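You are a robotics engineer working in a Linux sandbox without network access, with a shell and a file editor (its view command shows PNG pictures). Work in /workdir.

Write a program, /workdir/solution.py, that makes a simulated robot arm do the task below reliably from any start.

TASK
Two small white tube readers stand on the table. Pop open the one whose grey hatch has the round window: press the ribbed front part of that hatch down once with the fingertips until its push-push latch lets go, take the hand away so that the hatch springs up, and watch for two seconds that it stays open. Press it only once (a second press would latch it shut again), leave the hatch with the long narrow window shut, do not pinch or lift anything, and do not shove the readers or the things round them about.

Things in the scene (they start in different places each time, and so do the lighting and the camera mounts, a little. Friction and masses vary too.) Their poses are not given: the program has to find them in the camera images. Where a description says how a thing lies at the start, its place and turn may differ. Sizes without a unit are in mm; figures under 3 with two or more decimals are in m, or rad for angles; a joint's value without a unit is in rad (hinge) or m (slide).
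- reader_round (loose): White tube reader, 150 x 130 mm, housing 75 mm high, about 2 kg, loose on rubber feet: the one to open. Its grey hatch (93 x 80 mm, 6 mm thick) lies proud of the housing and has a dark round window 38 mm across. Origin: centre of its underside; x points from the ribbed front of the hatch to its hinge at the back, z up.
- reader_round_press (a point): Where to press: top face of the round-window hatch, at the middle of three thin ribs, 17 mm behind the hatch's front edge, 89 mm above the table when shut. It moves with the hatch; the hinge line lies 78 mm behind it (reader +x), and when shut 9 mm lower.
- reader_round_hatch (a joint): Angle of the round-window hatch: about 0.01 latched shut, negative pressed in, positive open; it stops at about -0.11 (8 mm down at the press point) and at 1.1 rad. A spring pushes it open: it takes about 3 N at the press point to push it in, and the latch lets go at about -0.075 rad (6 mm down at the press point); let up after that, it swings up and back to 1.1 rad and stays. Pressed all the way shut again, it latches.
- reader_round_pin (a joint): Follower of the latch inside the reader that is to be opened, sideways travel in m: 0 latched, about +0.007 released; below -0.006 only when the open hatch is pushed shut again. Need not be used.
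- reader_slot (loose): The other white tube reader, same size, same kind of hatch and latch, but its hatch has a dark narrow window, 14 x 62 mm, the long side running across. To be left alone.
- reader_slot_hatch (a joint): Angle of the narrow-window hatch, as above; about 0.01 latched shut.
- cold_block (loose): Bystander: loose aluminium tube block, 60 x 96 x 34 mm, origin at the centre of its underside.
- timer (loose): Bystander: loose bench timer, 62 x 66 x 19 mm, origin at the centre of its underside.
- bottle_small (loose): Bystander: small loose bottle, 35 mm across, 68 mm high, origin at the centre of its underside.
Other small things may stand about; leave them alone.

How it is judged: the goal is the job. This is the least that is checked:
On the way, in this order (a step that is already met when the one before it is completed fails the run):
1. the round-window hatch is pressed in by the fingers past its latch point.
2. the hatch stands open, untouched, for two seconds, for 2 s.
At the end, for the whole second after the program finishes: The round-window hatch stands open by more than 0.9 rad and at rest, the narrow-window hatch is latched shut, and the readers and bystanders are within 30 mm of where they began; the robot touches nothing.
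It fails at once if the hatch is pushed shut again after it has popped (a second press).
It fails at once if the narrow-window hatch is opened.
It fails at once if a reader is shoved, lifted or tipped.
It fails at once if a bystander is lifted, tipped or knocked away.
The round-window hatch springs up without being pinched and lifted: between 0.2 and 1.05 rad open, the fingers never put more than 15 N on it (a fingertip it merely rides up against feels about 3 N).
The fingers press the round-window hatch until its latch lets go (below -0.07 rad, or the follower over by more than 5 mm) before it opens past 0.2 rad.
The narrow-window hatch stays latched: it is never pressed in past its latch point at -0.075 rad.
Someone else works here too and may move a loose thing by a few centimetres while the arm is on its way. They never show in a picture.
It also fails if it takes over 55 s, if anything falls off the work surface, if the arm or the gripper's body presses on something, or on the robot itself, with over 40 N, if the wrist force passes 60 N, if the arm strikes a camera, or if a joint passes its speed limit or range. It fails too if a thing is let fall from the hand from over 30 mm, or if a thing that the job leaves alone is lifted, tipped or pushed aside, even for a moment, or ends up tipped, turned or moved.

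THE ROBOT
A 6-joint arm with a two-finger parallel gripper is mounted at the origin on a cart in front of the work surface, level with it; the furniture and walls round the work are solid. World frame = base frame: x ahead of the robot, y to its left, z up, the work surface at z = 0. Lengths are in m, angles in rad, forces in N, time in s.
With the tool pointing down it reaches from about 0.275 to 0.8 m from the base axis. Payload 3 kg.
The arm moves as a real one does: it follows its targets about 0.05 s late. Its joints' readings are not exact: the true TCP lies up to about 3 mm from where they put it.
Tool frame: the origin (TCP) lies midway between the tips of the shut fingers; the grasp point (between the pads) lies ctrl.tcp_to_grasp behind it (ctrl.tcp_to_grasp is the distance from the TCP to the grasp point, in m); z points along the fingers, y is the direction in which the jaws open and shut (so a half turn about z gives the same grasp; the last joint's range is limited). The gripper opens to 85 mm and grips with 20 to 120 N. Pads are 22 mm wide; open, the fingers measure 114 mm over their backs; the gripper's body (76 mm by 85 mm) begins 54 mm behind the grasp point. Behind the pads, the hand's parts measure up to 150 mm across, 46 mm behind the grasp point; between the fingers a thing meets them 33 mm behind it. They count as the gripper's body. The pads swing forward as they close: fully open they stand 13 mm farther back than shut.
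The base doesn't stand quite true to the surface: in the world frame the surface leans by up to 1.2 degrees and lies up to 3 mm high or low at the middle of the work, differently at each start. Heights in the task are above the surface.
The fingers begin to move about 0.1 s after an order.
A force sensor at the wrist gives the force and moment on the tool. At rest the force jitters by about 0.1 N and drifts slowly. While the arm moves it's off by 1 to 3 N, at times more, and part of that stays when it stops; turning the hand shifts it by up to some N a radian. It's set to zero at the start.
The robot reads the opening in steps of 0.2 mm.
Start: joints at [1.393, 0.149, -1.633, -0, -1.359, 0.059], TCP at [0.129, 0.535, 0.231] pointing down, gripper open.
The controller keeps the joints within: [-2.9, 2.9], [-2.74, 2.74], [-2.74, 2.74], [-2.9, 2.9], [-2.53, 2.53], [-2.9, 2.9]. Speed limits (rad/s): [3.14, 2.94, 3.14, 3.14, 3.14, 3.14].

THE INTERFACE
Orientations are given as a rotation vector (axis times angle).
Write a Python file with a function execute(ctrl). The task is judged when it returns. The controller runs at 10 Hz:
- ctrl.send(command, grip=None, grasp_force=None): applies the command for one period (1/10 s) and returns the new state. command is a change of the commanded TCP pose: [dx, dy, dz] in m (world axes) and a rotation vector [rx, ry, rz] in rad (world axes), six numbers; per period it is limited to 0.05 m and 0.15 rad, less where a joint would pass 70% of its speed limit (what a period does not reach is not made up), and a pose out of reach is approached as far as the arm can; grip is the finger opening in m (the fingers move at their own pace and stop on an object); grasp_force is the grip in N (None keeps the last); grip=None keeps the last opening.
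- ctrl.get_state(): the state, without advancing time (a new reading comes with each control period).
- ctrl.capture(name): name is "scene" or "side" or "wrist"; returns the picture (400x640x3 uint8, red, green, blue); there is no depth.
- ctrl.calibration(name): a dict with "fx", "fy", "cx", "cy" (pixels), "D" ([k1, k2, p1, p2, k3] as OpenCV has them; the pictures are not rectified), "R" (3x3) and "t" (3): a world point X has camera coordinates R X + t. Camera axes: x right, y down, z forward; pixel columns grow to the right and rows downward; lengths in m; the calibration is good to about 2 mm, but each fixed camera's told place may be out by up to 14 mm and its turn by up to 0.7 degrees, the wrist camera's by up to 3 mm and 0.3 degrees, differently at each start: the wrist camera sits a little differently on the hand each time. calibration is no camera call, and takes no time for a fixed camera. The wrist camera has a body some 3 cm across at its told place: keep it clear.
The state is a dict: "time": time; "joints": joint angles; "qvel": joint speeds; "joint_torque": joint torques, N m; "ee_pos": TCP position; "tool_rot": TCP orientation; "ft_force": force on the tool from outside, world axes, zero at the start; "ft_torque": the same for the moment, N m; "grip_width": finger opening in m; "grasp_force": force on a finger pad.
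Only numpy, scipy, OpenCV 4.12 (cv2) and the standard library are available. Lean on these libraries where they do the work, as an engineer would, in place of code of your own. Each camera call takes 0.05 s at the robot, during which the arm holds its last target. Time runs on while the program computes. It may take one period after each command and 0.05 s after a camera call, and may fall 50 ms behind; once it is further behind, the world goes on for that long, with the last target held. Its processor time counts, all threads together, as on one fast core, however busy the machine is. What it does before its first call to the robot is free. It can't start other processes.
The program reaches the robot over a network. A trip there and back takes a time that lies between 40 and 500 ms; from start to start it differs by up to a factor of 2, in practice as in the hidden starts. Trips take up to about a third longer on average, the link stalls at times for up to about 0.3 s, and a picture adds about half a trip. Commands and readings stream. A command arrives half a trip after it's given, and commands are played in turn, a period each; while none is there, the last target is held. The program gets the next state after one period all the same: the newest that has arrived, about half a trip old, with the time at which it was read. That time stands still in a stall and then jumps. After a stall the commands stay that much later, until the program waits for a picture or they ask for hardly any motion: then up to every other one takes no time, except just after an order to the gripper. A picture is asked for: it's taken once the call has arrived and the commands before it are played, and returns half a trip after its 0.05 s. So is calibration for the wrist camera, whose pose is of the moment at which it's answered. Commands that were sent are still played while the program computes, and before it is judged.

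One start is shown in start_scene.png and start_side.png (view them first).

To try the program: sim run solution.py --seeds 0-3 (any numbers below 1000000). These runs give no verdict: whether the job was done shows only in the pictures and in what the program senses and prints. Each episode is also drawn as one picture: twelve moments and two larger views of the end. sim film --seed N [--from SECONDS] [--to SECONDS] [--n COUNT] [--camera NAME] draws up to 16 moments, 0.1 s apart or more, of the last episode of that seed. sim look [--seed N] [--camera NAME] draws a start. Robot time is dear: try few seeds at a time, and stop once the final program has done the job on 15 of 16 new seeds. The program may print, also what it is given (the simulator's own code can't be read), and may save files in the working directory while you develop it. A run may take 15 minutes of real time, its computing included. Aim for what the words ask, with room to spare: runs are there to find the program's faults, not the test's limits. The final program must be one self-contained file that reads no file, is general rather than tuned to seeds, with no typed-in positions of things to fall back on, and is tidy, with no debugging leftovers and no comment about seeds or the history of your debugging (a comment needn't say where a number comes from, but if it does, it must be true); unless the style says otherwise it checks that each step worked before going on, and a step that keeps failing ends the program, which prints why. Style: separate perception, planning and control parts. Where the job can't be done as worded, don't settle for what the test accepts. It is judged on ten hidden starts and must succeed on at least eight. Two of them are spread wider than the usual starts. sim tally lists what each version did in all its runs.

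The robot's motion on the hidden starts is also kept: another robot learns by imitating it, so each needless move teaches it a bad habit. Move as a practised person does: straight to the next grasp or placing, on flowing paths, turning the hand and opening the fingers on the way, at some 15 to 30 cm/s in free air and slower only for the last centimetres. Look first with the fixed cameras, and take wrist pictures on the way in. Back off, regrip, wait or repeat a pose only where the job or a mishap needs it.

View /workdir/start_scene.png

View /workdir/start_side.png

```bash
cd /workdir; ls -la; sim --help; sim run --help; sim look --help; sim film --help; nproc; python3 -c "import numpy, scipy, cv2; print(numpy.__version__, scipy.__version__, cv2.__version__)"
```

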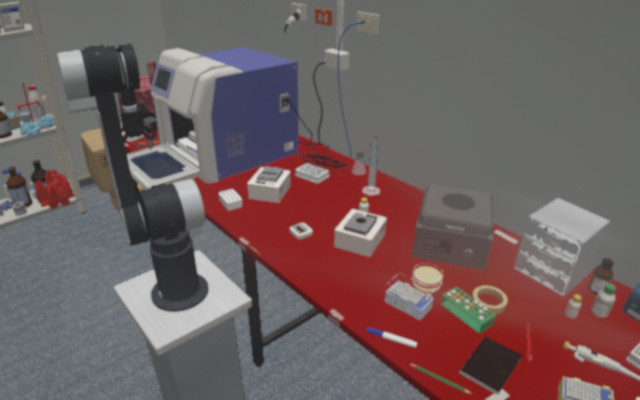

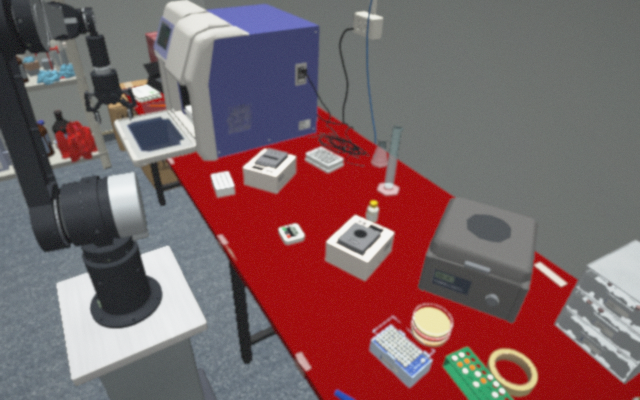

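```text
total 692
drwxr-xr-x  3 agent agent   4096 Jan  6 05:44 .
drwxr-xr-x 23 root  root    4096 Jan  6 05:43 ..
drwxr-xr-x  2 agent agent   4096 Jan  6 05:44 pics
-rw-r--r--  1 agent agent 280523 Jan  1  1970 start_scene.png
-rw-r--r--  1 agent agent 410286 Jan  1  1970 start_side.png
usage: sim [-h] {run,look,film,tally} ...

positional arguments:
  {run,look,film,tally}

options:
  -h, --help            show this help message and exit
usage: sim run [-h] [--seeds SEEDS] [--film] program

positional arguments:
  program

options:
  -h, --help     show this help message and exit
  --seeds SEEDS
  --film
usage: sim look [-h] [--seed SEED] [--camera CAMERA]

options:
  -h, --help       show this help message and exit
  --seed SEED
  --camera CAMERA
usage: sim film [-h] [--seed SEED] [--from START] [--to STOP] [--n N]
                [--camera CAMERA]

options:
  -h, --help       show this help message and exit
  --seed SEED
  --from START
  --to STOP
  --n N
  --camera CAMERA
4
2.3.5 1.16.1 4.12.0
```

```bash
cd /workdir; ls pics; for s in 0 1 2; do sim look --seed $s; done; sim look --seed 0 --camera wrist; ls pics
```

```text
picture: /workdir/pics/look_1.png
picture: /workdir/pics/look_2.png
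picture: /workdir/pics/look_3.png
picture: /workdir/pics/look_4.png
look_1.png
look_2.png
look_3.png
look_4.png
```

View /workdir/pics/look_1.png

View /workdir/pics/look_2.png

View /workdir/pics/look_4.png

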